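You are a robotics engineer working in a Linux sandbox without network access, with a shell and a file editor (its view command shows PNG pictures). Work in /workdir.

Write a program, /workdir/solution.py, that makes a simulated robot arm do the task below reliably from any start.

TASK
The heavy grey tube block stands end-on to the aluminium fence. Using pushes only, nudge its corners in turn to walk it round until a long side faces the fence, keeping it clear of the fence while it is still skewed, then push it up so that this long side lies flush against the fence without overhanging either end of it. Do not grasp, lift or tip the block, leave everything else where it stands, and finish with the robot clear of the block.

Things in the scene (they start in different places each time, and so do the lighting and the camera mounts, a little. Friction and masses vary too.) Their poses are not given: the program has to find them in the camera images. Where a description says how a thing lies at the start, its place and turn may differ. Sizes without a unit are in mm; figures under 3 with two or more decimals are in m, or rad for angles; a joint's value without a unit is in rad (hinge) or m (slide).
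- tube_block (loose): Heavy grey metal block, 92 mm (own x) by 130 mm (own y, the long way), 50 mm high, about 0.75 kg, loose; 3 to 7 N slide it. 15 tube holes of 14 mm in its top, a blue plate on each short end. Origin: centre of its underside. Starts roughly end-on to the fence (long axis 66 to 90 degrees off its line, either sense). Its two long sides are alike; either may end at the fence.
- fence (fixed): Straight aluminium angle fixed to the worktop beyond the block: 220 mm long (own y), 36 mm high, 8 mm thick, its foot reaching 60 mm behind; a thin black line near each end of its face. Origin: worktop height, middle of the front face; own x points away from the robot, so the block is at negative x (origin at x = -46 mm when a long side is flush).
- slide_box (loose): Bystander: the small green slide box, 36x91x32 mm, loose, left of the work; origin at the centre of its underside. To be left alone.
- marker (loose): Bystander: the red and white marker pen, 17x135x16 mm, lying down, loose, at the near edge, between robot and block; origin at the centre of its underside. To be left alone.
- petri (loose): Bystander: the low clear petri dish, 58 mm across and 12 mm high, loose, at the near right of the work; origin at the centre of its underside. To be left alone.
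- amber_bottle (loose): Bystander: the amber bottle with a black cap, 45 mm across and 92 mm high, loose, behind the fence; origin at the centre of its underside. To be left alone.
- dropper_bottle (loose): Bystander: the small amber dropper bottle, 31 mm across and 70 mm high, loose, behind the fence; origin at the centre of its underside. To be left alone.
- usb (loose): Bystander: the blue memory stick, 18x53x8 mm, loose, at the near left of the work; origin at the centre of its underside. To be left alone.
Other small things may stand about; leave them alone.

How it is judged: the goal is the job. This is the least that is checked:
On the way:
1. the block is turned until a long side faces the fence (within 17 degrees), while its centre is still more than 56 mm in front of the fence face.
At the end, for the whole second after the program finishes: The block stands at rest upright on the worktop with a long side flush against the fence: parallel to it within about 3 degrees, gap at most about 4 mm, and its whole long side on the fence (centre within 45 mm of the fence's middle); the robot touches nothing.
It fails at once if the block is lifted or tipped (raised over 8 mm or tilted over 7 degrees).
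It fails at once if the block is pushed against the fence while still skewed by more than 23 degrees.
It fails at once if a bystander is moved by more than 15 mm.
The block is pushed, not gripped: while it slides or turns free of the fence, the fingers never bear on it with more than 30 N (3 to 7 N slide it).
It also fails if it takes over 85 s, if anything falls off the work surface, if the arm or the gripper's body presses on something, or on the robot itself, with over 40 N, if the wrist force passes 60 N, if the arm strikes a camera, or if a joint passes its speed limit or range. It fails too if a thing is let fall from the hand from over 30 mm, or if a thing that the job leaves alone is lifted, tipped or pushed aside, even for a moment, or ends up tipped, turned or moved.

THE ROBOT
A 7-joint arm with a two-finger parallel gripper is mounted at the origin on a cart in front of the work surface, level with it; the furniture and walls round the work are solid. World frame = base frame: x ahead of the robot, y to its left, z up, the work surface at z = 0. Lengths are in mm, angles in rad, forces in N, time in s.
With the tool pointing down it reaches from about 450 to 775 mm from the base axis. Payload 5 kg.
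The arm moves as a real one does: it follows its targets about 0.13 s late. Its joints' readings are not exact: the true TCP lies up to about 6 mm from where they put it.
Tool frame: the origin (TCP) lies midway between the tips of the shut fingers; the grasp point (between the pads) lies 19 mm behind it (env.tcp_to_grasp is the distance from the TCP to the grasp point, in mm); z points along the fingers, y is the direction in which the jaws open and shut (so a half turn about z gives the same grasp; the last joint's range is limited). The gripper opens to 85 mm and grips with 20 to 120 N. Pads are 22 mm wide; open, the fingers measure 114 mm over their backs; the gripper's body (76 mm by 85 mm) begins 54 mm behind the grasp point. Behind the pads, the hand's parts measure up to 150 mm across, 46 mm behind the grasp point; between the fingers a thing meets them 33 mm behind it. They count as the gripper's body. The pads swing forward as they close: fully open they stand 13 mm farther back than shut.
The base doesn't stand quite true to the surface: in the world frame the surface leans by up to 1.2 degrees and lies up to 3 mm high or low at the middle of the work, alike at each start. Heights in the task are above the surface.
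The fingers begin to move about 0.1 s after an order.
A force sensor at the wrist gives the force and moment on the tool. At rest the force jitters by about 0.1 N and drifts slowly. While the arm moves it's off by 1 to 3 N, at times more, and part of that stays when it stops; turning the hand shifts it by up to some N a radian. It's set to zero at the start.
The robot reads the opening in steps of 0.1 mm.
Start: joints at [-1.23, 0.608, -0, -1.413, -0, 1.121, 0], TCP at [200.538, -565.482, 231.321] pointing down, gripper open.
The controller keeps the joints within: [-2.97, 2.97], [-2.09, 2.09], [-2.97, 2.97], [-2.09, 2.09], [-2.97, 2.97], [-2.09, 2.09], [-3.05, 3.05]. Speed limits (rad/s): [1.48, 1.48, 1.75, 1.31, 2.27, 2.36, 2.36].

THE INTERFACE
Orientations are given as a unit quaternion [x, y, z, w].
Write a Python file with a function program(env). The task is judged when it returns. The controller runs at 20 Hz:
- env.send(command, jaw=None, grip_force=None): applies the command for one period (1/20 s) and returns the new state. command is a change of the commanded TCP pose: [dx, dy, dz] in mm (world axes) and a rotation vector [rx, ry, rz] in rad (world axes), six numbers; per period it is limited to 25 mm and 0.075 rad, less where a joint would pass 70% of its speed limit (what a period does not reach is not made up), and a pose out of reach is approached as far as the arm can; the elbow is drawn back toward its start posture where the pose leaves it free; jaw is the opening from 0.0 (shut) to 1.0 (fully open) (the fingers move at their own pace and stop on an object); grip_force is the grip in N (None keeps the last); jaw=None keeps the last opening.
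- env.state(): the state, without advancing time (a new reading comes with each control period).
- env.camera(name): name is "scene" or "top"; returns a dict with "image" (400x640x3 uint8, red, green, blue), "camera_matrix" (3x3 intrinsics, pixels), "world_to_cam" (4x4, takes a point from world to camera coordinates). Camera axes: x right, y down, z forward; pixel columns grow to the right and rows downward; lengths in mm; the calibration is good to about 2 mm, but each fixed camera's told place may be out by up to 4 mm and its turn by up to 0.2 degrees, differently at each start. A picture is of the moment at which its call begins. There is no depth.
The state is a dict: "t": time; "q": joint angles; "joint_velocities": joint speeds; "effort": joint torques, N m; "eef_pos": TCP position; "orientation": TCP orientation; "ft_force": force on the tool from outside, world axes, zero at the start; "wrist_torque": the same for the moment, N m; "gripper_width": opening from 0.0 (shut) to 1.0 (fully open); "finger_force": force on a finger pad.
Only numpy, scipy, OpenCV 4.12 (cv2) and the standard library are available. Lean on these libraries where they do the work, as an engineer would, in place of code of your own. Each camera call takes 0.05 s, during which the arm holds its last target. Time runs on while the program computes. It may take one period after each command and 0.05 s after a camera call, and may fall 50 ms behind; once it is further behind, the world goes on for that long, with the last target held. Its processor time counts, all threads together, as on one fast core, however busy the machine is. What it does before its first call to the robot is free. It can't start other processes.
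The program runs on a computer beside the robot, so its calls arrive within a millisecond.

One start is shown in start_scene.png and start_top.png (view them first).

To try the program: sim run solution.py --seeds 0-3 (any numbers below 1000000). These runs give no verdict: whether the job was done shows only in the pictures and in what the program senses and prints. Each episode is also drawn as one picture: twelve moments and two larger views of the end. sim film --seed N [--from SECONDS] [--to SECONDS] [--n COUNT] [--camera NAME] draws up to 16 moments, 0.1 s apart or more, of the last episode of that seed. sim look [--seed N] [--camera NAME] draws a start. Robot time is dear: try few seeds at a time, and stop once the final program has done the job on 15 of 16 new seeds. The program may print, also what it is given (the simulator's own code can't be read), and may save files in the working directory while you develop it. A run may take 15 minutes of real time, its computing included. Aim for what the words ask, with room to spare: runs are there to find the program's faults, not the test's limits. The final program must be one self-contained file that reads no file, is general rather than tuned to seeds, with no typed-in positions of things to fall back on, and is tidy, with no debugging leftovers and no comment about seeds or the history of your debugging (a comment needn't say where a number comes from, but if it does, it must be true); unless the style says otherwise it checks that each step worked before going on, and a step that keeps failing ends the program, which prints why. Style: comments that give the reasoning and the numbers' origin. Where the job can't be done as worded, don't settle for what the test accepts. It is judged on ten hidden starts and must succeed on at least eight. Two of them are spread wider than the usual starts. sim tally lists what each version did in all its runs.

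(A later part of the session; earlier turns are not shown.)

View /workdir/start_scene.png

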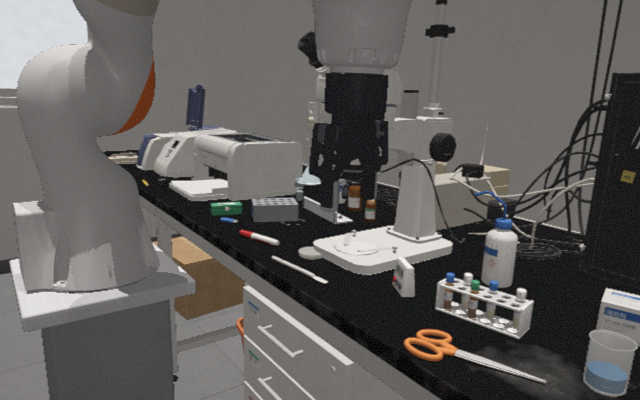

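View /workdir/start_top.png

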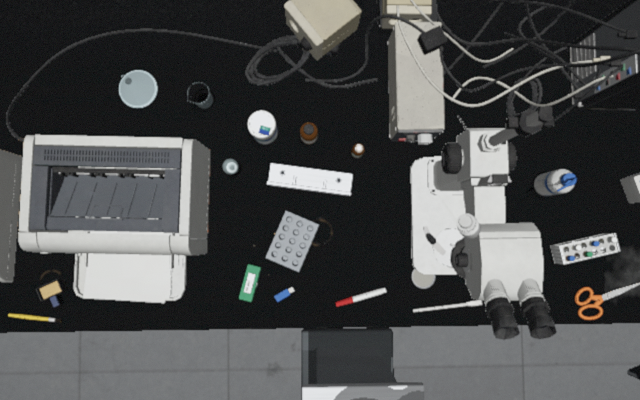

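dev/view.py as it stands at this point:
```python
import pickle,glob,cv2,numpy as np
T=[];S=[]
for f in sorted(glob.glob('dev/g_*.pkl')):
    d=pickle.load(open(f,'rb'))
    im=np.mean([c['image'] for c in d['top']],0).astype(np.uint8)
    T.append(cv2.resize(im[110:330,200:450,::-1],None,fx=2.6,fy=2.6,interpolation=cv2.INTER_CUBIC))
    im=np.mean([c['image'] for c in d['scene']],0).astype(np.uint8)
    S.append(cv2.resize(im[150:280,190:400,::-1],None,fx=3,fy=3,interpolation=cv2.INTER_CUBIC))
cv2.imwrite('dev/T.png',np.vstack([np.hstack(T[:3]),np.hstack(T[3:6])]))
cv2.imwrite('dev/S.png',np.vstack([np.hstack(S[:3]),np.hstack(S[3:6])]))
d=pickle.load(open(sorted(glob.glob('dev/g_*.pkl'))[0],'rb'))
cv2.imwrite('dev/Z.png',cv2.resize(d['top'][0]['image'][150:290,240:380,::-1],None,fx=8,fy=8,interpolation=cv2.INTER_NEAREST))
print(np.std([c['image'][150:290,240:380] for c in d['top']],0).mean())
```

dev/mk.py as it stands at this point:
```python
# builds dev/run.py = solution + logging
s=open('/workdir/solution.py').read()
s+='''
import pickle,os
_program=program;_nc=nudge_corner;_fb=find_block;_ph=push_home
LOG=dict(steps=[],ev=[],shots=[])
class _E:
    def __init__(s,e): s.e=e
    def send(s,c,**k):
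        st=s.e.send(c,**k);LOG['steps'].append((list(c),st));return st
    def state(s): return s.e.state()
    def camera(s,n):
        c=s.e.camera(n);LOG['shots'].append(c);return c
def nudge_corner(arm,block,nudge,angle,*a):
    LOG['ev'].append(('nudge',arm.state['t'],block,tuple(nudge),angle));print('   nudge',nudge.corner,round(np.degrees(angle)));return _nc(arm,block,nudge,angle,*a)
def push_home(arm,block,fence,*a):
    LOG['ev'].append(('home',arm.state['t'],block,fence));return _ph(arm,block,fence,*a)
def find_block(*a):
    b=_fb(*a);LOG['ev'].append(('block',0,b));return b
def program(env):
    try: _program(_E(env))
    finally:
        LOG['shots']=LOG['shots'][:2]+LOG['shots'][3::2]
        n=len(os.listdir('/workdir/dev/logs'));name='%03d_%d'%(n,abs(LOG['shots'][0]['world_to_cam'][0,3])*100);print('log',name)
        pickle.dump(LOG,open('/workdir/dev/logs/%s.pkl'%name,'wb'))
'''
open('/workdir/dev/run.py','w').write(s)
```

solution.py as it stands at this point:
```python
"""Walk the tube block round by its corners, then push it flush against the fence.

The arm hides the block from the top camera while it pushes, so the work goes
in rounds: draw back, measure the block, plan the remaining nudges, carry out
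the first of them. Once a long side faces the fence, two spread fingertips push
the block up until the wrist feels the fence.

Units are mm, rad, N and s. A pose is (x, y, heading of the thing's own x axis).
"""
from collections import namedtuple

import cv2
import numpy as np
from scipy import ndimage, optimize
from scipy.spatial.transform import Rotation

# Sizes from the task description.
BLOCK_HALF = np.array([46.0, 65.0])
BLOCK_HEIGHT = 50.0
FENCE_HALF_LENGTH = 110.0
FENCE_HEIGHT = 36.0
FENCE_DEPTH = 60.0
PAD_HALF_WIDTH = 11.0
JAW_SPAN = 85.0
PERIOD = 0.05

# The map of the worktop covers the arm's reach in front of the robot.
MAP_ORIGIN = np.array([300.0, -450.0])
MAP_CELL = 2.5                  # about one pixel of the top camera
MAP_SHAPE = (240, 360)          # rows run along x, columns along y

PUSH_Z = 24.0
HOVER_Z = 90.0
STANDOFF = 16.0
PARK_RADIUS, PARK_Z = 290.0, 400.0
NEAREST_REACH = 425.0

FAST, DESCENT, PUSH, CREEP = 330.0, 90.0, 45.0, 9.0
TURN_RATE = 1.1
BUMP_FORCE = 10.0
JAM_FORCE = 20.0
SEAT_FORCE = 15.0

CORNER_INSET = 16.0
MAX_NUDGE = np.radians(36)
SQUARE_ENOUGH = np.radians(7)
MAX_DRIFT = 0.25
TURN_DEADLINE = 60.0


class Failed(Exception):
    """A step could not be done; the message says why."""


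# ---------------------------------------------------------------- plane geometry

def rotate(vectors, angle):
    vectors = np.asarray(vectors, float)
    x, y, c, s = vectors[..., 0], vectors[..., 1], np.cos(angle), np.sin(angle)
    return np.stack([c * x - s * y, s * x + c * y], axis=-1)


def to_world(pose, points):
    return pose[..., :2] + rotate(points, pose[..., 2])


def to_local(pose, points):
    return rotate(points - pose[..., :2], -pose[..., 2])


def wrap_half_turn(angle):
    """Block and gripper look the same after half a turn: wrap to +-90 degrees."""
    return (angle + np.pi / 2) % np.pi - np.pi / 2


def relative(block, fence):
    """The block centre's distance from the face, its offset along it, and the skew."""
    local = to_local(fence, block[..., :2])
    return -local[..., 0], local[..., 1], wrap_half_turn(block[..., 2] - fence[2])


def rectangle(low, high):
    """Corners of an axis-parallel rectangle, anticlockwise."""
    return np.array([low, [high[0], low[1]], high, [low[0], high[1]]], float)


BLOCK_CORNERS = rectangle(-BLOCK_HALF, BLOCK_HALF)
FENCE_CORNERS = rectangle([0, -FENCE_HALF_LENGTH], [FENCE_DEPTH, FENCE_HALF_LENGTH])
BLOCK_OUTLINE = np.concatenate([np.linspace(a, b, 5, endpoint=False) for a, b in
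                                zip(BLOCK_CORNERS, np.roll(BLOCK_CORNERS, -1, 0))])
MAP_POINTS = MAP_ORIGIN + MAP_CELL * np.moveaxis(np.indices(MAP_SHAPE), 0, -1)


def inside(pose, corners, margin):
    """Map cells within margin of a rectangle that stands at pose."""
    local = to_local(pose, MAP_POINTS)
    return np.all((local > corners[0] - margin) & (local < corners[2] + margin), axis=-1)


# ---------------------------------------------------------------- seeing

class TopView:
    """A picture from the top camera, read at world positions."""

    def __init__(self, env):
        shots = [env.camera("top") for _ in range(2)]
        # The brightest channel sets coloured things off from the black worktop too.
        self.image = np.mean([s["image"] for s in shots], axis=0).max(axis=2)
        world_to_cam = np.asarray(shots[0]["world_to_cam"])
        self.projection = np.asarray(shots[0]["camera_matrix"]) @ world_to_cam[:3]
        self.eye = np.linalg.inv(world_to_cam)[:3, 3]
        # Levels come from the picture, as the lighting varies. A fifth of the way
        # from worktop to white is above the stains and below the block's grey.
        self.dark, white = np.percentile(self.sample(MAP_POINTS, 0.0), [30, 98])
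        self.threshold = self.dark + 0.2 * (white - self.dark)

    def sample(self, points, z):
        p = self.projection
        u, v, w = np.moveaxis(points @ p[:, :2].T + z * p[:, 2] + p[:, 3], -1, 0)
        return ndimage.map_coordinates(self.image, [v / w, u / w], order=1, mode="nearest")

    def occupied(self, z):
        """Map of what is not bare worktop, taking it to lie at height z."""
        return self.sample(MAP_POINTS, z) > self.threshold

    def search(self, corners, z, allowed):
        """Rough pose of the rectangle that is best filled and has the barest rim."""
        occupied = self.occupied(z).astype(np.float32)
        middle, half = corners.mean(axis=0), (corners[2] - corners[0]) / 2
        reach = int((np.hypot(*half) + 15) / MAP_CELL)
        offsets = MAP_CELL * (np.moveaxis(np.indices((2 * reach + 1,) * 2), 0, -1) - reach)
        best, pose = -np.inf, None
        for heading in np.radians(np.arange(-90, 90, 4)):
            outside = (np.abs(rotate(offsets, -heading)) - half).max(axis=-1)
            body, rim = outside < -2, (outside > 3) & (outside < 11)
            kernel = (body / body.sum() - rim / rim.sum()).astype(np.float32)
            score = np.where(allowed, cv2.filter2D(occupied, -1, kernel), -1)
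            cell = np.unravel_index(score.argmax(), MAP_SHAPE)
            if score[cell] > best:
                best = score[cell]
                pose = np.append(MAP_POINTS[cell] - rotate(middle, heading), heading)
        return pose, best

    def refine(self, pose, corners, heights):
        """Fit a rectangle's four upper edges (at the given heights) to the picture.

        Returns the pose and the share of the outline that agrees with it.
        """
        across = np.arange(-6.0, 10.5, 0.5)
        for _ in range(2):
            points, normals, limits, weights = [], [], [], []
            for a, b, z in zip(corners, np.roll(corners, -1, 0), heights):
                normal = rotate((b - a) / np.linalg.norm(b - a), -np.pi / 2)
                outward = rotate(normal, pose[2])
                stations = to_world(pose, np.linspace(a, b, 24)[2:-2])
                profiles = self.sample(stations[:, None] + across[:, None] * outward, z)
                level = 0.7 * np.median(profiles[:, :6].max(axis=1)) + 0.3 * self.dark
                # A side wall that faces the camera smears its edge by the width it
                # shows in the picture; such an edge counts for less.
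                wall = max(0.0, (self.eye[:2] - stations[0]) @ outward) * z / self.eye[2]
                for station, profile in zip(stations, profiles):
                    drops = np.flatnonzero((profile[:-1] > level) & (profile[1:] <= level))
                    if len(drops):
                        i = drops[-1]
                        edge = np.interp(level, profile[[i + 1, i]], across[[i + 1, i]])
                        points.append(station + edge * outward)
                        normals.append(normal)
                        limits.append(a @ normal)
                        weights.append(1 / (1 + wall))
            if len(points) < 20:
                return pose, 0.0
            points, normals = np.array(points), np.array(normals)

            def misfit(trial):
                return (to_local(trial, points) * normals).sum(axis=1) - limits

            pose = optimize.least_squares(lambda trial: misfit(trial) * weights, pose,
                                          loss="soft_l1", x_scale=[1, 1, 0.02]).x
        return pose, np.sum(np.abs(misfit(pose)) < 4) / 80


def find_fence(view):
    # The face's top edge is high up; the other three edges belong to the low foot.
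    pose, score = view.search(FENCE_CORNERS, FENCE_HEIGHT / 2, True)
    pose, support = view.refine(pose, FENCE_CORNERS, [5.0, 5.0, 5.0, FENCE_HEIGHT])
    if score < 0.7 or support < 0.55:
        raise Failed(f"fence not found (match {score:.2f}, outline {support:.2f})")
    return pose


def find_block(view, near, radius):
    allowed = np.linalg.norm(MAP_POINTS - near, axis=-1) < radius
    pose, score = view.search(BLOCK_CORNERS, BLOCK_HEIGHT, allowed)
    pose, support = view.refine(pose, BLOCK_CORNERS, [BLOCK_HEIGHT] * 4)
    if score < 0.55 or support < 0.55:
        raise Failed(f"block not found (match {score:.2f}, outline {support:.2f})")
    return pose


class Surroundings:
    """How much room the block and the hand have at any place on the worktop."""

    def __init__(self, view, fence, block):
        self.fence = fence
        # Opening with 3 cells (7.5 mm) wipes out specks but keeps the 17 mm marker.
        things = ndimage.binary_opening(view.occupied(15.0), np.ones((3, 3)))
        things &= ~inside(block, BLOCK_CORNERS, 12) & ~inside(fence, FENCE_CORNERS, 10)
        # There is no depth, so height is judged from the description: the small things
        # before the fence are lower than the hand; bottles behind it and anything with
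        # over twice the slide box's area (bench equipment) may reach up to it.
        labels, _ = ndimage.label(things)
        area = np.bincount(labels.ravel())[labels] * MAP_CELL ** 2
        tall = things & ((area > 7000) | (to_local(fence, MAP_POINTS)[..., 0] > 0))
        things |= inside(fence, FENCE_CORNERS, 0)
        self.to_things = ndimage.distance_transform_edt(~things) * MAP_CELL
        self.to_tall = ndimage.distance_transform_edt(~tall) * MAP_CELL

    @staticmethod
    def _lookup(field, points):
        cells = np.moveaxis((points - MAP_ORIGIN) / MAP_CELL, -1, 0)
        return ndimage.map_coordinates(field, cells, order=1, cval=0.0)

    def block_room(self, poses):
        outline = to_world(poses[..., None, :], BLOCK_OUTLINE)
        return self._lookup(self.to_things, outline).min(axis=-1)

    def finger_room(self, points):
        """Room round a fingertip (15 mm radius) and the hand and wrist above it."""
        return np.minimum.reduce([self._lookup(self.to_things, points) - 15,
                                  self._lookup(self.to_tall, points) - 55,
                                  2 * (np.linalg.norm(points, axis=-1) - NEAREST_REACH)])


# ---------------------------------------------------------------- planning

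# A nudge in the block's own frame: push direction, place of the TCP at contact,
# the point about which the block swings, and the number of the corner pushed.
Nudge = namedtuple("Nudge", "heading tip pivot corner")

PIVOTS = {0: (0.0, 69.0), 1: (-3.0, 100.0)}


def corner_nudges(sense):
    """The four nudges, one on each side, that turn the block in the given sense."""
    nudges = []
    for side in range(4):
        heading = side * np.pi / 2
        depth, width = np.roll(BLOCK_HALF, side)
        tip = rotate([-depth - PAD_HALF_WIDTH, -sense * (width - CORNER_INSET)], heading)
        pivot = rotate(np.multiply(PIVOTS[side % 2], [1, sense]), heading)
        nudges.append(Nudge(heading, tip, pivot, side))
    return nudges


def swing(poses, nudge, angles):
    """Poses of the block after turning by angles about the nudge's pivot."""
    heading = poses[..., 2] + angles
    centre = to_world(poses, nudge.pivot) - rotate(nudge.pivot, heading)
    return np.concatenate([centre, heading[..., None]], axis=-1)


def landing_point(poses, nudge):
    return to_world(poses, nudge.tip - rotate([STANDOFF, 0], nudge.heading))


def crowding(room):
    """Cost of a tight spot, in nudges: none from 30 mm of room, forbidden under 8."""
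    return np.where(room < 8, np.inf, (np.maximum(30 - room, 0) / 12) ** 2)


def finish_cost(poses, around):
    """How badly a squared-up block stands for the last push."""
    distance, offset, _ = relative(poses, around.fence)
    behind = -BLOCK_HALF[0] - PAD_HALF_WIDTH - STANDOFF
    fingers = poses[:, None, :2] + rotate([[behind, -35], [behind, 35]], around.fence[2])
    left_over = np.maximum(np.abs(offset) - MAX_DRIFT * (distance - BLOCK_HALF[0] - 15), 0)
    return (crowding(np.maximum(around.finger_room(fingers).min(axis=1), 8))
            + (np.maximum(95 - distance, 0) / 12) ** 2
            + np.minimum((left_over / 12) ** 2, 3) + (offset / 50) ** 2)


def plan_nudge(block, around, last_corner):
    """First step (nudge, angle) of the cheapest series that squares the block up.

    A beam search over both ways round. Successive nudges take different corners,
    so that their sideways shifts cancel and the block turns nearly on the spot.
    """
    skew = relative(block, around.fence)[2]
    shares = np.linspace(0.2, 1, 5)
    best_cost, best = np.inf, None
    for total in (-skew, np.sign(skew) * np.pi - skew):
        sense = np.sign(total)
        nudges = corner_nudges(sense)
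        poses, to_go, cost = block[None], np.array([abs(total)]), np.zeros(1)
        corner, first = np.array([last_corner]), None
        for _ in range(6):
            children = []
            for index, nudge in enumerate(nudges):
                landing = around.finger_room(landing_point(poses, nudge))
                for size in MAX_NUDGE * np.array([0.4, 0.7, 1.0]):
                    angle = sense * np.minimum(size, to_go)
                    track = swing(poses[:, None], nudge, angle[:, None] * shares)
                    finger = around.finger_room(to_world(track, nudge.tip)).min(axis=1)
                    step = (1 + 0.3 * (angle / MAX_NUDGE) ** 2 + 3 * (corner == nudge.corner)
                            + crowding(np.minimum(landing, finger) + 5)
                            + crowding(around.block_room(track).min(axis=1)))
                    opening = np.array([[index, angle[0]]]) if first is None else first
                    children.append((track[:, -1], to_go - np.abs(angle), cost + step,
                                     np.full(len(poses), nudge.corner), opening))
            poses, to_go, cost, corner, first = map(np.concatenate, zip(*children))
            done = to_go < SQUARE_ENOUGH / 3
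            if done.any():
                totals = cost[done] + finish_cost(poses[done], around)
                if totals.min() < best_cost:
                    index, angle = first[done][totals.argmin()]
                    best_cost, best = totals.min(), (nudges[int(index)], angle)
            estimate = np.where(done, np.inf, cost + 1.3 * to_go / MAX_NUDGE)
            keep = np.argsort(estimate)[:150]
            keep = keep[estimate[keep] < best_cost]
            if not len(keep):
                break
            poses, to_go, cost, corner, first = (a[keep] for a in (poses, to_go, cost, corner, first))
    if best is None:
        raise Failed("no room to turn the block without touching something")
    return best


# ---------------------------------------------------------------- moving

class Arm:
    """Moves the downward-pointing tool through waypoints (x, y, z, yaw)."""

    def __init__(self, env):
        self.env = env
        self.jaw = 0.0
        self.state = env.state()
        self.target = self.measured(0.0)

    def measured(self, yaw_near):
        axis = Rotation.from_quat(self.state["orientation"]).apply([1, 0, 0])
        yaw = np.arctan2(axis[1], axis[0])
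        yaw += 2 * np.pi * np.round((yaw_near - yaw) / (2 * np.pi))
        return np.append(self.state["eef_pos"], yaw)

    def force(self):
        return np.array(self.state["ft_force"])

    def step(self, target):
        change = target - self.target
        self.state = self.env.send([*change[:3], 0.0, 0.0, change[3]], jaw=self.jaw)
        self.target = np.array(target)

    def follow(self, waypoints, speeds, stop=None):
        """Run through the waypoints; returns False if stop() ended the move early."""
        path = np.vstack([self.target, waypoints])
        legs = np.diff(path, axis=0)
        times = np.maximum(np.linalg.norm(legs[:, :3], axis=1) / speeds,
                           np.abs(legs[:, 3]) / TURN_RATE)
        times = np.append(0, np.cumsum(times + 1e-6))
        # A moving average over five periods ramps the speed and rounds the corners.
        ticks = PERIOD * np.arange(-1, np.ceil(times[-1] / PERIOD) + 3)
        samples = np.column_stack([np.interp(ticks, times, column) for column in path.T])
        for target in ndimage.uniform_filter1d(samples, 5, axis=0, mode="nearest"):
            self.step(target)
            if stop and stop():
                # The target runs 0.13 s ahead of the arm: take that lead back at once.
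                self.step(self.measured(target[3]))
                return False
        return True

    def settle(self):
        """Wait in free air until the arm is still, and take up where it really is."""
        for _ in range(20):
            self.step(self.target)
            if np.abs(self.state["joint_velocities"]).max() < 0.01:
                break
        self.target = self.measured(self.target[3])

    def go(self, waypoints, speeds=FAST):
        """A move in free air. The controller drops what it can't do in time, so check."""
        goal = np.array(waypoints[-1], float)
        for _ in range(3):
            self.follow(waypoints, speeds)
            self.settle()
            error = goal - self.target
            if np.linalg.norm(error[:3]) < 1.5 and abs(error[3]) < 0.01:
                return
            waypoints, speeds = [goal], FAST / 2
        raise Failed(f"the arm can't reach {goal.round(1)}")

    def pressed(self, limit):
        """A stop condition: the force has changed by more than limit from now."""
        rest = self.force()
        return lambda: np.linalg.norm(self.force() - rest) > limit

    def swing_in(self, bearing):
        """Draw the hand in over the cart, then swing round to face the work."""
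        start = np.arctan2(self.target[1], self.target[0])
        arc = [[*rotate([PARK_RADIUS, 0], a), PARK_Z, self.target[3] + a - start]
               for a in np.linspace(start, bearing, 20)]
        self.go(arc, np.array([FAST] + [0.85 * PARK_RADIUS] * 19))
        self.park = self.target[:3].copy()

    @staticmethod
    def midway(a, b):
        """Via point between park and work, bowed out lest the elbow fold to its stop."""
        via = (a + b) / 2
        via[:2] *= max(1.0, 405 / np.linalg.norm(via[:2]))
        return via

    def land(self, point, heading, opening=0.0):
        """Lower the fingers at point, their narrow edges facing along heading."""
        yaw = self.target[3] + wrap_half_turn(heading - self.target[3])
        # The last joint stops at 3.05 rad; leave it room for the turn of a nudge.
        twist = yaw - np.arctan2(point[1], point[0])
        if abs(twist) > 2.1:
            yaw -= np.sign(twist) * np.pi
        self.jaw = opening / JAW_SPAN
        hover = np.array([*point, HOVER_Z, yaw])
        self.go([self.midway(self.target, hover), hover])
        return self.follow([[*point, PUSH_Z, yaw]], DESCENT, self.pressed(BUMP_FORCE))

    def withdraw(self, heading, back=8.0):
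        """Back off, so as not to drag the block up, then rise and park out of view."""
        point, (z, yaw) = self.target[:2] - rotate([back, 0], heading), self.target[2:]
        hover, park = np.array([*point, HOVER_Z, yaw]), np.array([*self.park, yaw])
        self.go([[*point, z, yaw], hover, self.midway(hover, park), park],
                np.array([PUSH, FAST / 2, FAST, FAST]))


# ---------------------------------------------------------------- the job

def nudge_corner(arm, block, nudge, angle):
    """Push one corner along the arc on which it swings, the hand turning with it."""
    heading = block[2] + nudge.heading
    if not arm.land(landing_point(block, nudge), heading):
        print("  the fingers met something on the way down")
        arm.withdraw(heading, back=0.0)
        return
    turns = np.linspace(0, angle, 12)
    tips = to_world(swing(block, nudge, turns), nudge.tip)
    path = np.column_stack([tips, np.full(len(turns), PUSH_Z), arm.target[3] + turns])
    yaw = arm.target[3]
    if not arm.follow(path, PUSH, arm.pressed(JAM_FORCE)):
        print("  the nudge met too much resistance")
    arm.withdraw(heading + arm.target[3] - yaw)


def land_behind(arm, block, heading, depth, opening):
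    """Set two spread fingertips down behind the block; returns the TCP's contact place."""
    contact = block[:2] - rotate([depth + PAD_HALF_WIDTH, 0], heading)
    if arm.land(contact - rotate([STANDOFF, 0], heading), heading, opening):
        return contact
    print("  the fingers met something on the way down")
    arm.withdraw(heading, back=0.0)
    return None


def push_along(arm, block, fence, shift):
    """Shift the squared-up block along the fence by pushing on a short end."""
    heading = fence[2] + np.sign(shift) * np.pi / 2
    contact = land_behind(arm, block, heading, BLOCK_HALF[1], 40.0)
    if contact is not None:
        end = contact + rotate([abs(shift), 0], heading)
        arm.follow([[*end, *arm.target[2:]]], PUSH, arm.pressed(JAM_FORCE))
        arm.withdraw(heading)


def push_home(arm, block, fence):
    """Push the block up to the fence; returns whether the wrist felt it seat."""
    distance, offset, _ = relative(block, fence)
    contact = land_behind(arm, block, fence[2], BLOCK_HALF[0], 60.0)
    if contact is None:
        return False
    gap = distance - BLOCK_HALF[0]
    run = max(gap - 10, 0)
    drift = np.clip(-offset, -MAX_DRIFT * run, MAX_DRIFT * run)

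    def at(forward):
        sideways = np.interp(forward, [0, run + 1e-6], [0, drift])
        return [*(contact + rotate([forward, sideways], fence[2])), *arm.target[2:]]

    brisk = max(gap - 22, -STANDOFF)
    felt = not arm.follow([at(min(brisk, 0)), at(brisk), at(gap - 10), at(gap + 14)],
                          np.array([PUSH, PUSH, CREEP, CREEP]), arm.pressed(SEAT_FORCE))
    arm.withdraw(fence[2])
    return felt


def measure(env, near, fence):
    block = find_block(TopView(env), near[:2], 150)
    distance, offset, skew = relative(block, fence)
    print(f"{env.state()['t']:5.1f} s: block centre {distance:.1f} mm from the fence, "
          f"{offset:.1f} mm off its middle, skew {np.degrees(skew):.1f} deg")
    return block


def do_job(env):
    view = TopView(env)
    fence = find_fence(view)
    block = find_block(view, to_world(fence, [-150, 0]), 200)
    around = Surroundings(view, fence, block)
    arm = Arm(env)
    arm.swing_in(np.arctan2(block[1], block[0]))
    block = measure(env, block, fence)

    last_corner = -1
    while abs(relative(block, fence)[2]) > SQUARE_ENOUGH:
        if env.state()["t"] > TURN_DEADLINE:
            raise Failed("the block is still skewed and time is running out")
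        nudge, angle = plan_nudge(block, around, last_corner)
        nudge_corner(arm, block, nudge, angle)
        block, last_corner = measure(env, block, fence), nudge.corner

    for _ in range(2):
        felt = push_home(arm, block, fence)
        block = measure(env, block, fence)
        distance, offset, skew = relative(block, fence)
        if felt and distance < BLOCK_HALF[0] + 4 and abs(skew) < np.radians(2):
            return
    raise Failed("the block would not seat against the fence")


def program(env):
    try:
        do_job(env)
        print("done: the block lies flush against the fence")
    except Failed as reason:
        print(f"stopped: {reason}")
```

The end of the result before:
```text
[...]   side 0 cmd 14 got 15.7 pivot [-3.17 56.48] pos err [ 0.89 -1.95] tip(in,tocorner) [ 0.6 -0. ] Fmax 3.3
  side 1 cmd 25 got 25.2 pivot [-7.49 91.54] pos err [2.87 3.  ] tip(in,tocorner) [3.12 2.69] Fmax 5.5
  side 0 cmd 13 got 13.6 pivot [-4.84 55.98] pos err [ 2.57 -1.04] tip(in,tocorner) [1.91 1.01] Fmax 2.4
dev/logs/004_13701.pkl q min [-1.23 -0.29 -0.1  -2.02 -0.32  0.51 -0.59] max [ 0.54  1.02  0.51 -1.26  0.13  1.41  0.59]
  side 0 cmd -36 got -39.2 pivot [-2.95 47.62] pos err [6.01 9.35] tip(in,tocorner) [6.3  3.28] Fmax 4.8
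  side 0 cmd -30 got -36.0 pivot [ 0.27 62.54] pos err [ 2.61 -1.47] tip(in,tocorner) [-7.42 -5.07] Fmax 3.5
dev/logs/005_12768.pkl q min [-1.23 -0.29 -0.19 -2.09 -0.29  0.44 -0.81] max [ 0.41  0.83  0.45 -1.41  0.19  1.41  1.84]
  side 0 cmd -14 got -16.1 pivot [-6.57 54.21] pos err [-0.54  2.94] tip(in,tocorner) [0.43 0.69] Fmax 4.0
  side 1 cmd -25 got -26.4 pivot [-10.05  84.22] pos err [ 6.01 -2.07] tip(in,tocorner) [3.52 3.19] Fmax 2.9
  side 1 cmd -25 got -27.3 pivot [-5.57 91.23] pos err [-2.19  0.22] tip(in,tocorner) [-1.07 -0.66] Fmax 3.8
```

```bash
cd /workdir; cat > solution.py <<'E'
"""Walk the tube block round by its corners, then push it flush against the fence.

The arm hides the block from the top camera while it pushes, so the work goes
in rounds: draw back, measure the block, plan the remaining nudges, carry out
the first of them. Once a long side faces the fence, two spread fingertips push
the block up until the wrist feels the fence.

Units are mm, rad, N and s. A pose is (x, y, heading of the thing's own x axis).
"""
from collections import namedtuple

import cv2
import numpy as np
from scipy import ndimage, optimize
from scipy.spatial.transform import Rotation

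# Sizes from the task description.
BLOCK_HALF = np.array([46.0, 65.0])
BLOCK_HEIGHT = 50.0
FENCE_HALF_LENGTH = 110.0
FENCE_HEIGHT = 36.0
FENCE_DEPTH = 60.0
PAD_HALF_WIDTH = 11.0
JAW_SPAN = 85.0
PERIOD = 0.05

# The map of the worktop covers the arm's reach in front of the robot.
MAP_ORIGIN = np.array([300.0, -450.0])
MAP_CELL = 2.5                  # about one pixel of the top camera
MAP_SHAPE = (240, 360)          # rows run along x, columns along y

# The arm is built like a KUKA iiwa 14 (these lengths reproduce the stated start pose).
# Its elbow is at its stop when the wrist is 412 mm from the shoulder; closer in, the
# hand leans so that the wrist stays out while the fingertips come in.
SHOULDER_Z = 360.0
WRIST_TO_TCP = 299.0
WRIST_REACH = 430.0             # 412 and a margin
MAX_LEAN = 0.2
NEAREST_REACH = 375.0           # about WRIST_REACH - WRIST_TO_TCP * MAX_LEAN

PUSH_Z = 24.0       # half the block's height: too low to tip it, well off the worktop
HOVER_Z = 90.0      # over the block with 40 mm to spare
STANDOFF = 16.0     # landing gap; arm (6 mm) and camera (up to about 9 mm) errors add up
# Parked, the hand is over the cart, short of the bench and its tall equipment, and
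# out of the camera's line of sight to the work.
PARK_RADIUS, PARK_Z = 290.0, 400.0

# Speeds in mm/s and rad/s. Against the fence the force climbs some 10 N per mm and the
# arm lags 0.13 s, so only a creep keeps that contact gentle.
FAST, DESCENT, PUSH, CREEP = 300.0, 90.0, 45.0, 9.0
TURN_RATE = 1.0
# Changes of wrist force that stop a move. The reading wanders by up to 3 N in motion,
# 3 to 7 N slide the block, and 30 N is the most the fingers may bear on it.
BUMP_FORCE = 10.0
JAM_FORCE = 20.0
SEAT_FORCE = 16.0

CORNER_INSET = 16.0             # keeps the fingertip on the face despite position errors
MAX_NUDGE = np.radians(36)      # a blind nudge this long ends within about 10 mm of plan
SQUARE_ENOUGH = np.radians(7)   # 17 are allowed; two fingertips take out the rest
MAX_DRIFT = 0.25                # slant of the last push, well inside the friction cone
MAX_OFFSET = 30.0               # along the fence; the block overhangs from 45 mm
LAST_START = 72.0               # a round takes up to about 12 s of the 85 allowed


class Failed(Exception):
    """A step could not be done; the message says why."""


# ---------------------------------------------------------------- plane geometry

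def rotate(vectors, angle):
    vectors = np.asarray(vectors, float)
    x, y, c, s = vectors[..., 0], vectors[..., 1], np.cos(angle), np.sin(angle)
    return np.stack([c * x - s * y, s * x + c * y], axis=-1)


def to_world(pose, points):
    return pose[..., :2] + rotate(points, pose[..., 2])


def to_local(pose, points):
    return rotate(points - pose[..., :2], -pose[..., 2])


def wrap_half_turn(angle):
    """Block and gripper look the same after half a turn: wrap to +-90 degrees."""
    return (angle + np.pi / 2) % np.pi - np.pi / 2


def relative(block, fence):
    """The block centre's distance from the face, its offset along it, and the skew."""
    local = to_local(fence, block[..., :2])
    return -local[..., 0], local[..., 1], wrap_half_turn(block[..., 2] - fence[2])


def rectangle(low, high):
    """Corners of an axis-parallel rectangle, anticlockwise."""
    return np.array([low, [high[0], low[1]], high, [low[0], high[1]]], float)


BLOCK_CORNERS = rectangle(-BLOCK_HALF, BLOCK_HALF)
FENCE_CORNERS = rectangle([0, -FENCE_HALF_LENGTH], [FENCE_DEPTH, FENCE_HALF_LENGTH])
BLOCK_OUTLINE = np.concatenate([np.linspace(a, b, 5, endpoint=False) for a, b in
                                zip(BLOCK_CORNERS, np.roll(BLOCK_CORNERS, -1, 0))])
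MAP_POINTS = MAP_ORIGIN + MAP_CELL * np.moveaxis(np.indices(MAP_SHAPE), 0, -1)


def inside(pose, corners, margin):
    """Map cells within margin of a rectangle that stands at pose."""
    local = to_local(pose, MAP_POINTS)
    return np.all((local > corners[0] - margin) & (local < corners[2] + margin), axis=-1)


# ---------------------------------------------------------------- seeing

class TopView:
    """A picture from the top camera, read at world positions."""

    def __init__(self, env):
        shots = [env.camera("top") for _ in range(2)]
        # The brightest channel sets coloured things off from the black worktop too.
        self.image = np.mean([s["image"] for s in shots], axis=0).max(axis=2)
        world_to_cam = np.asarray(shots[0]["world_to_cam"])
        self.projection = np.asarray(shots[0]["camera_matrix"]) @ world_to_cam[:3]
        self.eye = np.linalg.inv(world_to_cam)[:3, 3]
        # Levels come from the picture, as the lighting varies. A fifth of the way
        # from worktop to white is above the stains and below the block's grey.
        self.dark, white = np.percentile(self.sample(MAP_POINTS, 0.0), [30, 98])
        self.threshold = self.dark + 0.2 * (white - self.dark)

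    def sample(self, points, z):
        p = self.projection
        u, v, w = np.moveaxis(points @ p[:, :2].T + z * p[:, 2] + p[:, 3], -1, 0)
        return ndimage.map_coordinates(self.image, [v / w, u / w], order=1, mode="nearest")

    def occupied(self, z):
        """Map of what is not bare worktop, taking it to lie at height z."""
        return self.sample(MAP_POINTS, z) > self.threshold

    def search(self, corners, z, allowed=True):
        """Rough pose and score (up to 1) of the fullest rectangle with the barest rim.

        Unlike picking a blob, this still works when the thing touches a neighbour.
        """
        occupied = self.occupied(z).astype(np.float32)
        middle, half = corners.mean(axis=0), (corners[2] - corners[0]) / 2
        reach = int((np.hypot(*half) + 15) / MAP_CELL)
        offsets = MAP_CELL * (np.moveaxis(np.indices((2 * reach + 1,) * 2), 0, -1) - reach)
        best, pose = -np.inf, None
        for heading in np.radians(np.arange(-90, 90, 4)):
            outside = (np.abs(rotate(offsets, -heading)) - half).max(axis=-1)
            body, rim = outside < -2, (outside > 3) & (outside < 11)
            kernel = (body / body.sum() - rim / rim.sum()).astype(np.float32)
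            score = np.where(allowed, cv2.filter2D(occupied, -1, kernel), -1)
            cell = np.unravel_index(score.argmax(), MAP_SHAPE)
            if score[cell] > best:
                best = score[cell]
                pose = np.append(MAP_POINTS[cell] - rotate(middle, heading), heading)
        return pose, best

    def edge_points(self, stations, outward, z):
        """Where the brightness falls off to the worktop's, going outward from stations."""
        across = np.arange(-7.0, 10.5, 0.5)
        profiles = self.sample(stations[:, None] + across[:, None] * outward, z)
        # Blur and shaded side walls swell a bright shape; cutting at 70 % of the
        # step rather than at half gives the known sizes back.
        level = 0.7 * np.median(profiles[:, :6].max(axis=1)) + 0.3 * self.dark
        points = []
        for station, profile in zip(stations, profiles):
            drops = np.flatnonzero((profile[:-1] > level) & (profile[1:] <= level))
            if len(drops):
                pair = [drops[-1] + 1, drops[-1]]
                points.append(station + outward * np.interp(level, profile[pair], across[pair]))
        return points

    def refine(self, pose, corners, heights):
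        """Fit a rectangle's four upper edges (at the given heights) to the picture.

        Returns the pose and the share of the outline that agrees with it.
        """
        per_edge = 20
        for _ in range(2):
            rows = []
            for a, b, z in zip(corners, np.roll(corners, -1, 0), heights):
                normal = rotate((b - a) / np.linalg.norm(b - a), -np.pi / 2)
                outward = rotate(normal, pose[2])
                stations = to_world(pose, np.linspace(a, b, per_edge + 4)[2:-2])
                # A side wall that faces the camera smears its edge by the width it
                # shows in the picture; such an edge counts for less.
                wall = max(0.0, (self.eye[:2] - stations[0]) @ outward) * z / self.eye[2]
                rows += [(point, normal, a @ normal, 1 / (1 + wall))
                         for point in self.edge_points(stations, outward, z)]
            if len(rows) < per_edge:
                return pose, 0.0
            points, normals, limits, weights = map(np.array, zip(*rows))

            def misfit(trial):
                return (to_local(trial, points) * normals).sum(axis=1) - limits

            pose = optimize.least_squares(lambda trial: misfit(trial) * weights, pose,
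                                          loss="soft_l1", x_scale=[1, 1, 0.02]).x
        return pose, np.sum(np.abs(misfit(pose)) < 4) / (4 * per_edge)


def find_fence(view):
    pose, score = view.search(FENCE_CORNERS, FENCE_HEIGHT / 2)
    # The face's top edge is high up; the other three edges belong to the low foot.
    pose, support = view.refine(pose, FENCE_CORNERS, [5.0, 5.0, 5.0, FENCE_HEIGHT])
    if score < 0.7 or support < 0.55:
        raise Failed(f"fence not found (match {score:.2f}, outline {support:.2f})")
    return pose


def find_block(view, fence):
    # The block is looked for before the face. Once flush it has lost one side of its
    # rim and outline to the fence, so the limits are set below three quarters.
    before_fence = inside(fence, rectangle([-300, -200], [-35, 200]), 0)
    pose, score = view.search(BLOCK_CORNERS, BLOCK_HEIGHT, before_fence)
    pose, support = view.refine(pose, BLOCK_CORNERS, [BLOCK_HEIGHT] * 4)
    if score < 0.55 or support < 0.55:
        raise Failed(f"block not found (match {score:.2f}, outline {support:.2f})")
    return pose


class Surroundings:
    """How much room the block and the hand have at any place on the worktop."""

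    def __init__(self, occupied, fence, block):
        self.fence = fence
        # Opening with 3 cells (7.5 mm) wipes out specks but keeps the 17 mm marker.
        things = ndimage.binary_opening(occupied, np.ones((3, 3)))
        things &= ~inside(block, BLOCK_CORNERS, 12) & ~inside(fence, FENCE_CORNERS, 10)
        # There is no depth, so height is judged from the description: the small things
        # before the fence are lower than the hand; bottles behind it and anything with
        # over twice the slide box's area (bench equipment) may reach up to it.
        labels, _ = ndimage.label(things)
        area = np.bincount(labels.ravel())[labels] * MAP_CELL ** 2
        tall = things & ((area > 7000) | (to_local(fence, MAP_POINTS)[..., 0] > 0))
        things |= inside(fence, FENCE_CORNERS, 0)
        self.to_things = ndimage.distance_transform_edt(~things) * MAP_CELL
        self.to_tall = ndimage.distance_transform_edt(~tall) * MAP_CELL

    @staticmethod
    def _lookup(field, points):
        cells = np.moveaxis((points - MAP_ORIGIN) / MAP_CELL, -1, 0)
        return ndimage.map_coordinates(field, cells, order=1, cval=0.0)

    def block_room(self, poses):
        outline = to_world(poses[..., None, :], BLOCK_OUTLINE)
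        return self._lookup(self.to_things, outline).min(axis=-1)

    def finger_room(self, points):
        """Room round a fingertip, round the hand above it, and within the arm's reach."""
        return np.minimum.reduce([self._lookup(self.to_things, points) - PAD_HALF_WIDTH,
                                  self._lookup(self.to_tall, points) - 50,
                                  np.linalg.norm(points, axis=-1) - NEAREST_REACH + 5])


# ---------------------------------------------------------------- planning

# A nudge in the block's own frame: the corner's number, the direction of the push,
# the TCP's place at contact, and the point about which the block swings.
Nudge = namedtuple("Nudge", "corner heading tip pivot")

# Pushed near one end of a side, the block swings about a point out toward the other
# end. Given from its centre (along the push, across it), as measured in trial pushes.
LONG_SIDE_PIVOT = (-3.0, 58.0)
SHORT_END_PIVOT = (-7.0, 90.0)

# Gaps between the two fingertips for square pushes: as wide as each side allows
# with some 20 mm to spare at its ends.
LONG_SIDE_OPENING = 60.0
SHORT_END_OPENING = 40.0


def corner_nudges(sense):
    """The four nudges, one per corner, that turn the block in the given sense (+-1)."""
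    nudges = []
    for corner, pivot in enumerate([LONG_SIDE_PIVOT, SHORT_END_PIVOT] * 2):
        heading = corner * np.pi / 2
        depth, width = np.roll(BLOCK_HALF, corner)
        tip = [-depth - PAD_HALF_WIDTH, -sense * (width - CORNER_INSET)]
        nudges.append(Nudge(corner, heading, rotate(tip, heading),
                            rotate([pivot[0], sense * pivot[1]], heading)))
    return nudges


def swing(poses, nudge, angles):
    """Poses of the block after turning by angles about the nudge's pivot."""
    heading = poses[..., 2] + angles
    centre = to_world(poses, nudge.pivot) - rotate(nudge.pivot, heading)
    return np.concatenate([centre, heading[..., None]], axis=-1)


def landing_point(poses, nudge):
    return to_world(poses, nudge.tip - rotate([STANDOFF, 0], nudge.heading))


def room_behind(poses, heading, depth, opening, around):
    """Room for two spread fingertips to land for a square push along heading."""
    back, out = depth + PAD_HALF_WIDTH + STANDOFF, opening / 2 + 5
    tips = poses[..., None, :2] + rotate([[-back, -out], [-back, 0], [-back, out]], heading)
    return around.finger_room(tips).min(axis=-1)


def crowding(room):
    """Cost of a tight spot, in nudges: none from 30 mm of room, forbidden under 8."""
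    return np.where(room < 8, np.inf, (np.maximum(30 - room, 0) / 11) ** 2)


def slanted_run(distance):
    """Length of the last push that may be slanted; its final 10 mm are square on."""
    return np.maximum(distance - BLOCK_HALF[0] - 10, 0)


def offset_left(distance, offset):
    """Offset from the fence's middle that the slant of the last push can't take out."""
    return np.maximum(np.abs(offset) - MAX_DRIFT * slanted_run(distance), 0)


def finish_cost(poses, around):
    """How badly a squared-up block stands for the last push.

    It should be 95 mm or more from the fence (its corners reach 80 mm), near the
    fence's middle, and have room for the fingers behind it.
    """
    distance, offset, _ = relative(poses, around.fence)
    return (crowding(room_behind(poses, around.fence[2], BLOCK_HALF[0], LONG_SIDE_OPENING, around))
            + (np.maximum(95 - distance, 0) / 12) ** 2
            + (offset_left(distance, offset) / 14) ** 2 + (offset / 60) ** 2)


def plan_nudge(block, around, last_corner):
    """First step (nudge, angle) of the cheapest series that squares the block up.

    A beam search over both ways round. Each nudge costs about 1. Taking the same corner
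    twice running costs extra: taken in turn, the corners' shifts cancel and the block
    turns nearly on the spot.
    """
    skew = relative(block, around.fence)[2]
    shares = np.linspace(0.2, 1, 5)
    best_cost, best = np.inf, None
    for total in (-skew, np.sign(skew) * np.pi - skew):
        sense = np.sign(total)
        nudges = corner_nudges(sense)
        poses, to_go, cost = block[None], np.array([abs(total)]), np.zeros(1)
        corner, first = np.array([last_corner]), None
        for _ in range(6):
            children = []
            for nudge in nudges:
                landing = around.finger_room(landing_point(poses, nudge))
                for size in MAX_NUDGE * np.array([0.35, 0.55, 0.8, 1.0]):
                    angle = sense * np.minimum(size, to_go)
                    track = swing(poses[:, None], nudge, angle[:, None] * shares)
                    finger = around.finger_room(to_world(track, nudge.tip)).min(axis=1)
                    step = (1 + 0.3 * (angle / MAX_NUDGE) ** 2 + 4 * (corner == nudge.corner)
                            + crowding(np.minimum(landing, finger))
                            + crowding(around.block_room(track).min(axis=1)))
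                    children.append((track[:, -1], to_go - np.abs(angle), cost + step,
                                     np.full(len(poses), nudge.corner),
                                     [[nudge.corner, angle[0]]] if first is None else first))
            beam = [np.concatenate(column) for column in zip(*children)]
            poses, to_go, cost, corner, first = beam
            done = to_go < SQUARE_ENOUGH / 3
            if done.any():
                totals = cost[done] + finish_cost(poses[done], around)
                if totals.min() < best_cost:
                    index, angle = first[done][totals.argmin()]
                    best_cost, best = totals.min(), (nudges[int(index)], angle)
            estimate = np.where(done, np.inf, cost + 1.3 * to_go / MAX_NUDGE)
            keep = np.argsort(estimate)[:400]
            keep = keep[estimate[keep] < best_cost]
            if not len(keep):
                break
            poses, to_go, cost, corner, first = (column[keep] for column in beam)
    if best is None:
        raise Failed("no room to turn the block without touching something")
    return best


# ---------------------------------------------------------------- moving

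def lean(position):
    """Least tilt of the hand, fingertips toward the base, that keeps the elbow off its stop."""
    radius = np.hypot(position[0], position[1])
    rise = position[2] + WRIST_TO_TCP - SHOULDER_Z
    needed = np.sqrt(max(WRIST_REACH ** 2 - rise ** 2, 0.0))
    angle = np.clip((needed - radius) / WRIST_TO_TCP, 0.0, MAX_LEAN)
    return Rotation.from_rotvec(angle / radius * np.array([-position[1], position[0], 0.0]))


class Arm:
    """Moves the downward-pointing tool through waypoints (x, y, z, yaw)."""

    def __init__(self, env):
        self.env = env
        self.jaw = 0.0
        self.park = None
        self.state = env.state()
        self.target, self.attitude = self.measured(0.0)

    def measured(self, yaw_near):
        """The arm's reported waypoint and full orientation."""
        position = np.array(self.state["eef_pos"])
        attitude = Rotation.from_quat(self.state["orientation"])
        axis = (lean(position).inv() * attitude).apply([1, 0, 0])
        yaw = np.arctan2(axis[1], axis[0])
        yaw += 2 * np.pi * np.round((yaw_near - yaw) / (2 * np.pi))
        return np.append(position, yaw), attitude

    def step(self, target):
        attitude = lean(target) * Rotation.from_euler("xz", [np.pi, target[3]])
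        turn = (attitude * self.attitude.inv()).as_rotvec()
        self.state = self.env.send([*(target - self.target)[:3], *turn], jaw=self.jaw)
        self.target, self.attitude = np.array(target), attitude

    def follow(self, waypoints, speeds, force_limit=np.inf):
        """Run through the waypoints; returns False if the force limit ended the move."""
        # The sensor's zero shifts as the hand turns, so forces count from the move's start.
        rest = np.array(self.state["ft_force"])
        path = np.vstack([self.target, waypoints])
        legs = np.diff(path, axis=0)
        times = np.maximum(np.linalg.norm(legs[:, :3], axis=1) / speeds,
                           np.abs(legs[:, 3]) / TURN_RATE)
        times = np.append(0, np.cumsum(times + 1e-6))
        ticks = PERIOD * np.arange(-1, np.ceil(times[-1] / PERIOD) + 3)
        samples = np.column_stack([np.interp(ticks, times, column) for column in path.T])
        # A moving average over five periods ramps the speed and rounds the corners.
        for target in ndimage.uniform_filter1d(samples, 5, axis=0, mode="nearest"):
            self.step(target)
            if np.linalg.norm(self.state["ft_force"] - rest) > force_limit:
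                # The target runs 0.13 s ahead of the arm: take that lead back at once.
                self.step(self.measured(target[3])[0])
                return False
        return True

    def settle(self):
        """Wait in free air until the arm is still, and take up where it really is."""
        for _ in range(20):
            self.step(self.target)
            if np.abs(self.state["joint_velocities"]).max() < 0.01:
                break
        self.target, self.attitude = self.measured(self.target[3])

    def go(self, waypoints, speeds=FAST):
        """A move in free air. The controller drops what it can't do in time, so check."""
        goal = np.array(waypoints[-1], float)
        for _ in range(3):
            self.follow(waypoints, speeds)
            self.settle()
            error = goal - self.target
            if np.linalg.norm(error[:3]) < 1.5 and abs(error[3]) < 0.01:
                return
            waypoints, speeds = [goal], FAST / 2
        raise Failed(f"the arm can't reach {goal[:3].round()}")

    def swing_in(self, bearing):
        """Draw the hand in over the cart, then swing round to face the work."""
        start = np.arctan2(self.target[1], self.target[0])
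        arc = [[*rotate([PARK_RADIUS, 0], a), PARK_Z, self.target[3] + a - start]
               for a in np.linspace(start, bearing, 20)]
        # 0.85 rad/s is under 70 % of the first joint's speed limit.
        self.go(arc, np.array([FAST] + [0.85 * PARK_RADIUS] * 19))
        self.park = self.target[:3].copy()

    @staticmethod
    def midway(a, b):
        """Via point between park and work, bowed outward so the hand need hardly lean."""
        via = (a + b) / 2
        via[:2] *= max(1.0, 395 / np.linalg.norm(via[:2]))
        return via

    def land(self, point, heading, opening=0.0):
        """Lower the fingers at point, their narrow edges facing along heading.

        If they meet something on the way down, park again and return False.
        """
        yaw = self.target[3] + wrap_half_turn(heading - self.target[3])
        # The last joint stops at 3.05 rad; leave it room for the turn of a nudge.
        twist = yaw - np.arctan2(point[1], point[0])
        if abs(twist) > 2.0:
            yaw -= np.sign(twist) * np.pi
        self.jaw = opening / JAW_SPAN
        hover = np.array([*point, HOVER_Z, yaw])
        self.go([self.midway(self.target, hover), hover])
        if self.follow([[*point, PUSH_Z, yaw]], DESCENT, BUMP_FORCE):
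            return True
        print("the fingers met something on the way down")
        self.withdraw(heading, back=0.0)
        return False

    def withdraw(self, heading, back=8.0):
        """Back off, so as not to drag the block up, then rise and park out of view."""
        point, (z, yaw) = self.target[:2] - rotate([back, 0], heading), self.target[2:]
        hover, park = np.array([*point, HOVER_Z, yaw]), np.array([*self.park, yaw])
        self.go([[*point, z, yaw], hover, self.midway(hover, park), park],
                np.array([PUSH, FAST / 2, FAST, FAST]))


# ---------------------------------------------------------------- the job

def nudge_corner(arm, block, nudge, angle):
    """Push one corner along the arc on which it swings, the hand turning with it."""
    heading = block[2] + nudge.heading
    if not arm.land(landing_point(block, nudge), heading):
        return
    yaw, turns = arm.target[3], np.linspace(0, angle, 12)
    tips = to_world(swing(block, nudge, turns), nudge.tip)
    if not arm.follow(np.column_stack([tips, np.full(len(turns), PUSH_Z), yaw + turns]),
                      PUSH, JAM_FORCE):
        print("the nudge met too much resistance")
    arm.withdraw(heading + arm.target[3] - yaw)


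def land_behind(arm, block, heading, depth, opening, around):
    """Set two spread fingertips down behind the block.

    Returns the TCP's place at first contact, or None if the landing was broken off.
    """
    if room_behind(block, heading, depth, opening, around) < 0:
        raise Failed("no room for the fingers behind the block")
    contact = block[:2] - rotate([depth + PAD_HALF_WIDTH, 0], heading)
    return contact if arm.land(contact - rotate([STANDOFF, 0], heading), heading, opening) else None


def push_along(arm, block, around):
    """Shift the squared-up block to the fence's middle by pushing on a short end."""
    offset = relative(block, around.fence)[1]
    heading = around.fence[2] - np.sign(offset) * np.pi / 2
    contact = land_behind(arm, block, heading, BLOCK_HALF[1], SHORT_END_OPENING, around)
    if contact is None:
        return
    end = contact + rotate([abs(offset), 0], heading)
    if not arm.follow([[*end, *arm.target[2:]]], PUSH, JAM_FORCE):
        print("the sideways push met too much resistance")
    arm.withdraw(heading)


def push_home(arm, block, around):
    """Push the block up to the fence; returns whether the wrist felt it seat.

    Two fingertips hold the block square, even when the push slants toward the middle.
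    """
    heading = around.fence[2]
    distance, offset, _ = relative(block, around.fence)
    contact = land_behind(arm, block, heading, BLOCK_HALF[0], LONG_SIDE_OPENING, around)
    if contact is None:
        return False
    gap, run = distance - BLOCK_HALF[0], slanted_run(distance)
    slant = np.clip(-offset / max(run, 1.0), -MAX_DRIFT, MAX_DRIFT)
    # The fence may come as early or late as the position errors allow (STANDOFF), so
    # the creep starts well before it is due and may go on past it.
    brisk = max(gap - STANDOFF - 6, -STANDOFF)
    path = [[*(contact + rotate([forward, slant * np.clip(forward, 0, run)], heading)),
             *arm.target[2:]] for forward in (min(brisk, 0), brisk, run, gap + STANDOFF)]
    felt = not arm.follow(path, np.array([PUSH, PUSH, CREEP, CREEP]), SEAT_FORCE)
    arm.withdraw(heading)
    return felt


def do_job(env):
    view = TopView(env)
    fence = find_fence(view)
    block = find_block(view, fence)
    # 15 mm is a middling height for the small things, so parallax errs little either way.
    around = Surroundings(view.occupied(15.0), fence, block)
    arm = Arm(env)
    arm.swing_in(np.arctan2(block[1], block[0]))

    last_corner, seated = -1, False
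    while True:
        block = find_block(TopView(env), fence)
        distance, offset, skew = relative(block, fence)
        now = env.state()["t"]
        print(f"{now:5.1f} s: block centre {distance:.1f} mm from the fence, "
              f"{offset:.1f} mm off its middle, skew {np.degrees(skew):.1f} deg")
        centred = offset_left(distance, offset) < MAX_OFFSET
        # Touch and sight must agree, both tighter than the 4 mm and 3 degrees asked for.
        if seated and centred and distance < BLOCK_HALF[0] + 3 and abs(skew) < np.radians(2):
            return
        if now > LAST_START:
            raise Failed("the block is not in place and there is no time for another push")
        seated = False
        if abs(skew) > SQUARE_ENOUGH:
            nudge, angle = plan_nudge(block, around, last_corner)
            nudge_corner(arm, block, nudge, angle)
            last_corner = nudge.corner
        elif not centred:
            push_along(arm, block, around)
        else:
            seated = push_home(arm, block, around)


def program(env):
    try:
        do_job(env)
        print("done: the block lies flush against the fence")
    except Failed as reason:
        print(f"stopped: {reason}")
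E
sed -i "s/def push_home(arm,block,fence,\*a):/def push_home(arm,block,around,*a):/; s/('home',arm.state\['t'\],block,fence));return _ph(arm,block,fence,\*a)/('home',arm.state['t'],block,around.fence));return _ph(arm,block,around,*a)/" dev/mk.py
cat > dev/mc.py <<'E'
import sys;sys.path.insert(0,'/workdir')
import pickle,glob,time,numpy as np,solution as S,collections
from multiprocessing import Pool
np.set_printoptions(precision=2,suppress=True,linewidth=160)
class Env:
    def __init__(s,l): s.l=l
    def camera(s,n): return s.l[0]
v=S.TopView(Env(pickle.load(open(sorted(glob.glob('dev/g_*.pkl'))[0],'rb'))['top']))
bg=v.occupied(15.);X,Y=S.MAP_POINTS[...,0],S.MAP_POINTS[...,1]
bg&=~((X>312)&(X<780)&(Y>-122)&(Y<385)&~((X>690)&(Y>300)));bg&=~((X>360)&(X<435)&(Y>-180)&(Y<0))
W=float(sys.argv[1])
def box(p,h): return S.inside(np.array(p),S.rectangle(-np.array(h),np.array(h)),0)
def one(seed):
    r=np.random.default_rng(seed);U=lambda a:r.uniform(-a,a)*W
    while True:
        fence=np.array([655+U(45),90+U(90),U(.21)])
        b=np.array([*S.to_world(fence,[-148+U(10),U(28)]),fence[2]+np.pi/2+U(.42)])
        th=box([360+U(30),20+U(40),U(.3)],[8.5,67])|box([430+U(40),335+U(35),U(.3)],[45,18])|box([365+U(30),230+U(45),U(.6)],[9,26])|(np.hypot(X-425-U(20),Y+120+U(20))<29)
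        if not ((th|bg)&S.inside(b,S.BLOCK_CORNERS,22)).any() and not (bg&S.inside(fence,S.FENCE_CORNERS,0)).any():break
    a=S.Surroundings(bg|th,fence,b);lc=-1;n=0;mr=99;off=r.normal(0,4,2);same=0;b0=b.copy();tm=0
    try:
        while abs(S.relative(b,fence)[2])>S.SQUARE_ENOUGH:
            t=time.process_time();nu,an=S.plan_nudge(b,a,lc);tm=max(tm,time.process_time()-t);same+=lc==nu.corner;lc=nu.corner;n+=1
            if n>7: raise S.Failed('many')
            e=off@S.rotate([1,0],b[2]+nu.heading);L=np.linalg.norm(nu.tip-nu.pivot)
            an=an*r.normal(1.03,.04)+np.sign(an)*e/L
            nu=nu._replace(pivot=nu.pivot*r.normal(1,.12)+r.normal(0,3,2))
            tr=S.swing(b,nu,np.linspace(.2,1,9)*an);mr=min(mr,a.block_room(tr).min());b=tr[-1]
        d,o,_=S.relative(b,fence)
        rb=S.room_behind(b,fence[2],46,60,a)
        res='ok'
        if S.offset_left(d,o)>=S.MAX_OFFSET: res='along' if S.room_behind(b,fence[2]-np.sign(o)*np.pi/2,65,40,a)>0 else 'along-noroom'
        if rb<0: res='behind'
        if mr<2: res='touch'
        if d<62: res='near'
        return res,n,mr,d,S.offset_left(d,o),rb,same,tm,seed,fence,b0
    except S.Failed as e: return str(e)+str(n),n,mr,np.nan,np.nan,np.nan,same,tm,seed,fence,b0
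if __name__=='__main__':
    R=Pool(4).map(one,range(int(sys.argv[2])))
    print(collections.Counter(r[0] for r in R),collections.Counter(r[1] for r in R))
    A=np.array([r[2:8] for r in R],float);print('minroom dist offleft behind same time');print(np.nanpercentile(A,[0,2,10,50,90,98,100],axis=0))
    for r in R:
        if r[0] not in('ok',): print(r[0],r[1],np.array(r[2:6]),r[8:])
E
export OMP_NUM_THREADS=1; python3 dev/mc.py 1 400; python3 dev/mc.py 1.5 400
```

```text
Counter({'ok': 397, 'no room to turn the block without touching something0': 2, 'no room to turn the block without touching something2': 1}) Counter({3: 261, 2: 124, 4: 13, 0: 2})
minroom dist offleft behind same time
[[  9.05  88.68   0.     9.16   0.     0.  ]
 [ 21.71  96.4    0.    23.01   0.     0.01]
 [ 28.07 109.94   0.    28.89   0.     0.01]
 [ 46.32 138.38   0.    55.29   0.     0.04]
 [ 67.6  174.37   1.15  87.76   0.     0.07]
 [ 79.84 199.06   9.22 103.71   0.     0.08]
 [ 99.   223.11  25.29 123.07   0.     0.22]]
no room to turn the block without touching something0 0 [99. nan nan nan] (79, array([692.76,  12.89,   0.18]), array([542.04, -37.65,   1.43]))
no room to turn the block without touching something0 0 [99. nan nan nan] (83, array([638.48,   8.03,   0.05]), array([487.33,  -8.99,   1.41]))
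no room to turn the block without touching something2 2 [9.05  nan  nan  nan] (190, array([657.85,  14.96,   0.21]), array([514.97,  -9.81,   2.1 ]))
Counter({'ok': 387, 'no room to turn the block without touching something0': 11, 'no room to turn the block without touching something2': 1, 'along': 1}) Counter({2: 199, 3: 175, 4: 13, 0: 11, 6: 1, 5: 1})
minroom dist offleft behind same time
[[ 10.98  88.16   0.     5.53   0.     0.  ]
 [ 19.3   96.39   0.    16.5    0.     0.  ]
 [ 26.71 105.68   0.    26.64   0.     0.01]
 [ 45.61 131.78   0.    55.42   0.     0.02]
 [ 70.36 172.29   3.13  94.05   0.     0.06]
 [ 99.   201.09  15.63 113.45   0.     0.09]
 [ 99.   221.46  31.84 155.82   1.     0.28]]
no room to turn the block without touching something0 0 [99. nan nan nan] (17, array([701.59,  -1.54,   0.04]), array([550.6 , -30.99,   1.46]))
no room to turn the block without touching something0 0 [99. nan nan nan] (24, array([632.09,  64.4 ,   0.05]), array([484.19,  62.83,   1.71]))
no room to turn the block without touching something0 0 [99. nan nan nan] (70, array([594.14,  12.96,   0.08]), array([460.53,  -7.49,   1.4 ]))
no room to turn the block without touching something0 0 [99. nan nan nan] (86, array([670.59,   2.35,   0.07]), array([519.97, -19.73,   2.01]))
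no room to turn the block without touching something2 2 [10.98   nan   nan   nan] (135, array([661.51,  30.8 ,   0.25]), array([538.16, -25.01,   1.43]))
no room to turn the block without touching something0 0 [99. nan nan nan] (141, array([695.31,  -3.41,  -0.22]), array([545.84,  -9.  ,   1.43]))
no room to turn the block without touching something0 0 [99. nan nan nan] (142, array([632.05,   0.78,   0.3 ]), array([470.  , -11.83,   2.05]))
no room to turn the block without touching something0 0 [99. nan nan nan] (193, array([655.81,  23.  ,   0.13]), array([502.72, -33.53,   1.76]))
no room to turn the block without touching something0 0 [99. nan nan nan] (205, array([710.11,  16.58,   0.2 ]), array([557.44, -21.9 ,   1.31]))
no room to turn the block without touching something0 0 [99. nan nan nan] (256, array([674.89,  59.36,   0.29]), array([558.38, -16.43,   2.29]))
along 3 [ 23.67 140.3   31.84  27.27] (306, array([595.34,  36.23,  -0.22]), array([470.13, 104.84,   1.79]))
no room to turn the block without touching something0 0 [99. nan nan nan] (329, array([595.22,  -2.92,  -0.16]), array([444.43, -15.19,   0.9 ]))
no room to turn the block without touching something0 0 [99. nan nan nan] (381, array([670.76,  -3.78,   0.21]), array([508.37, -23.01,   1.41]))
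```

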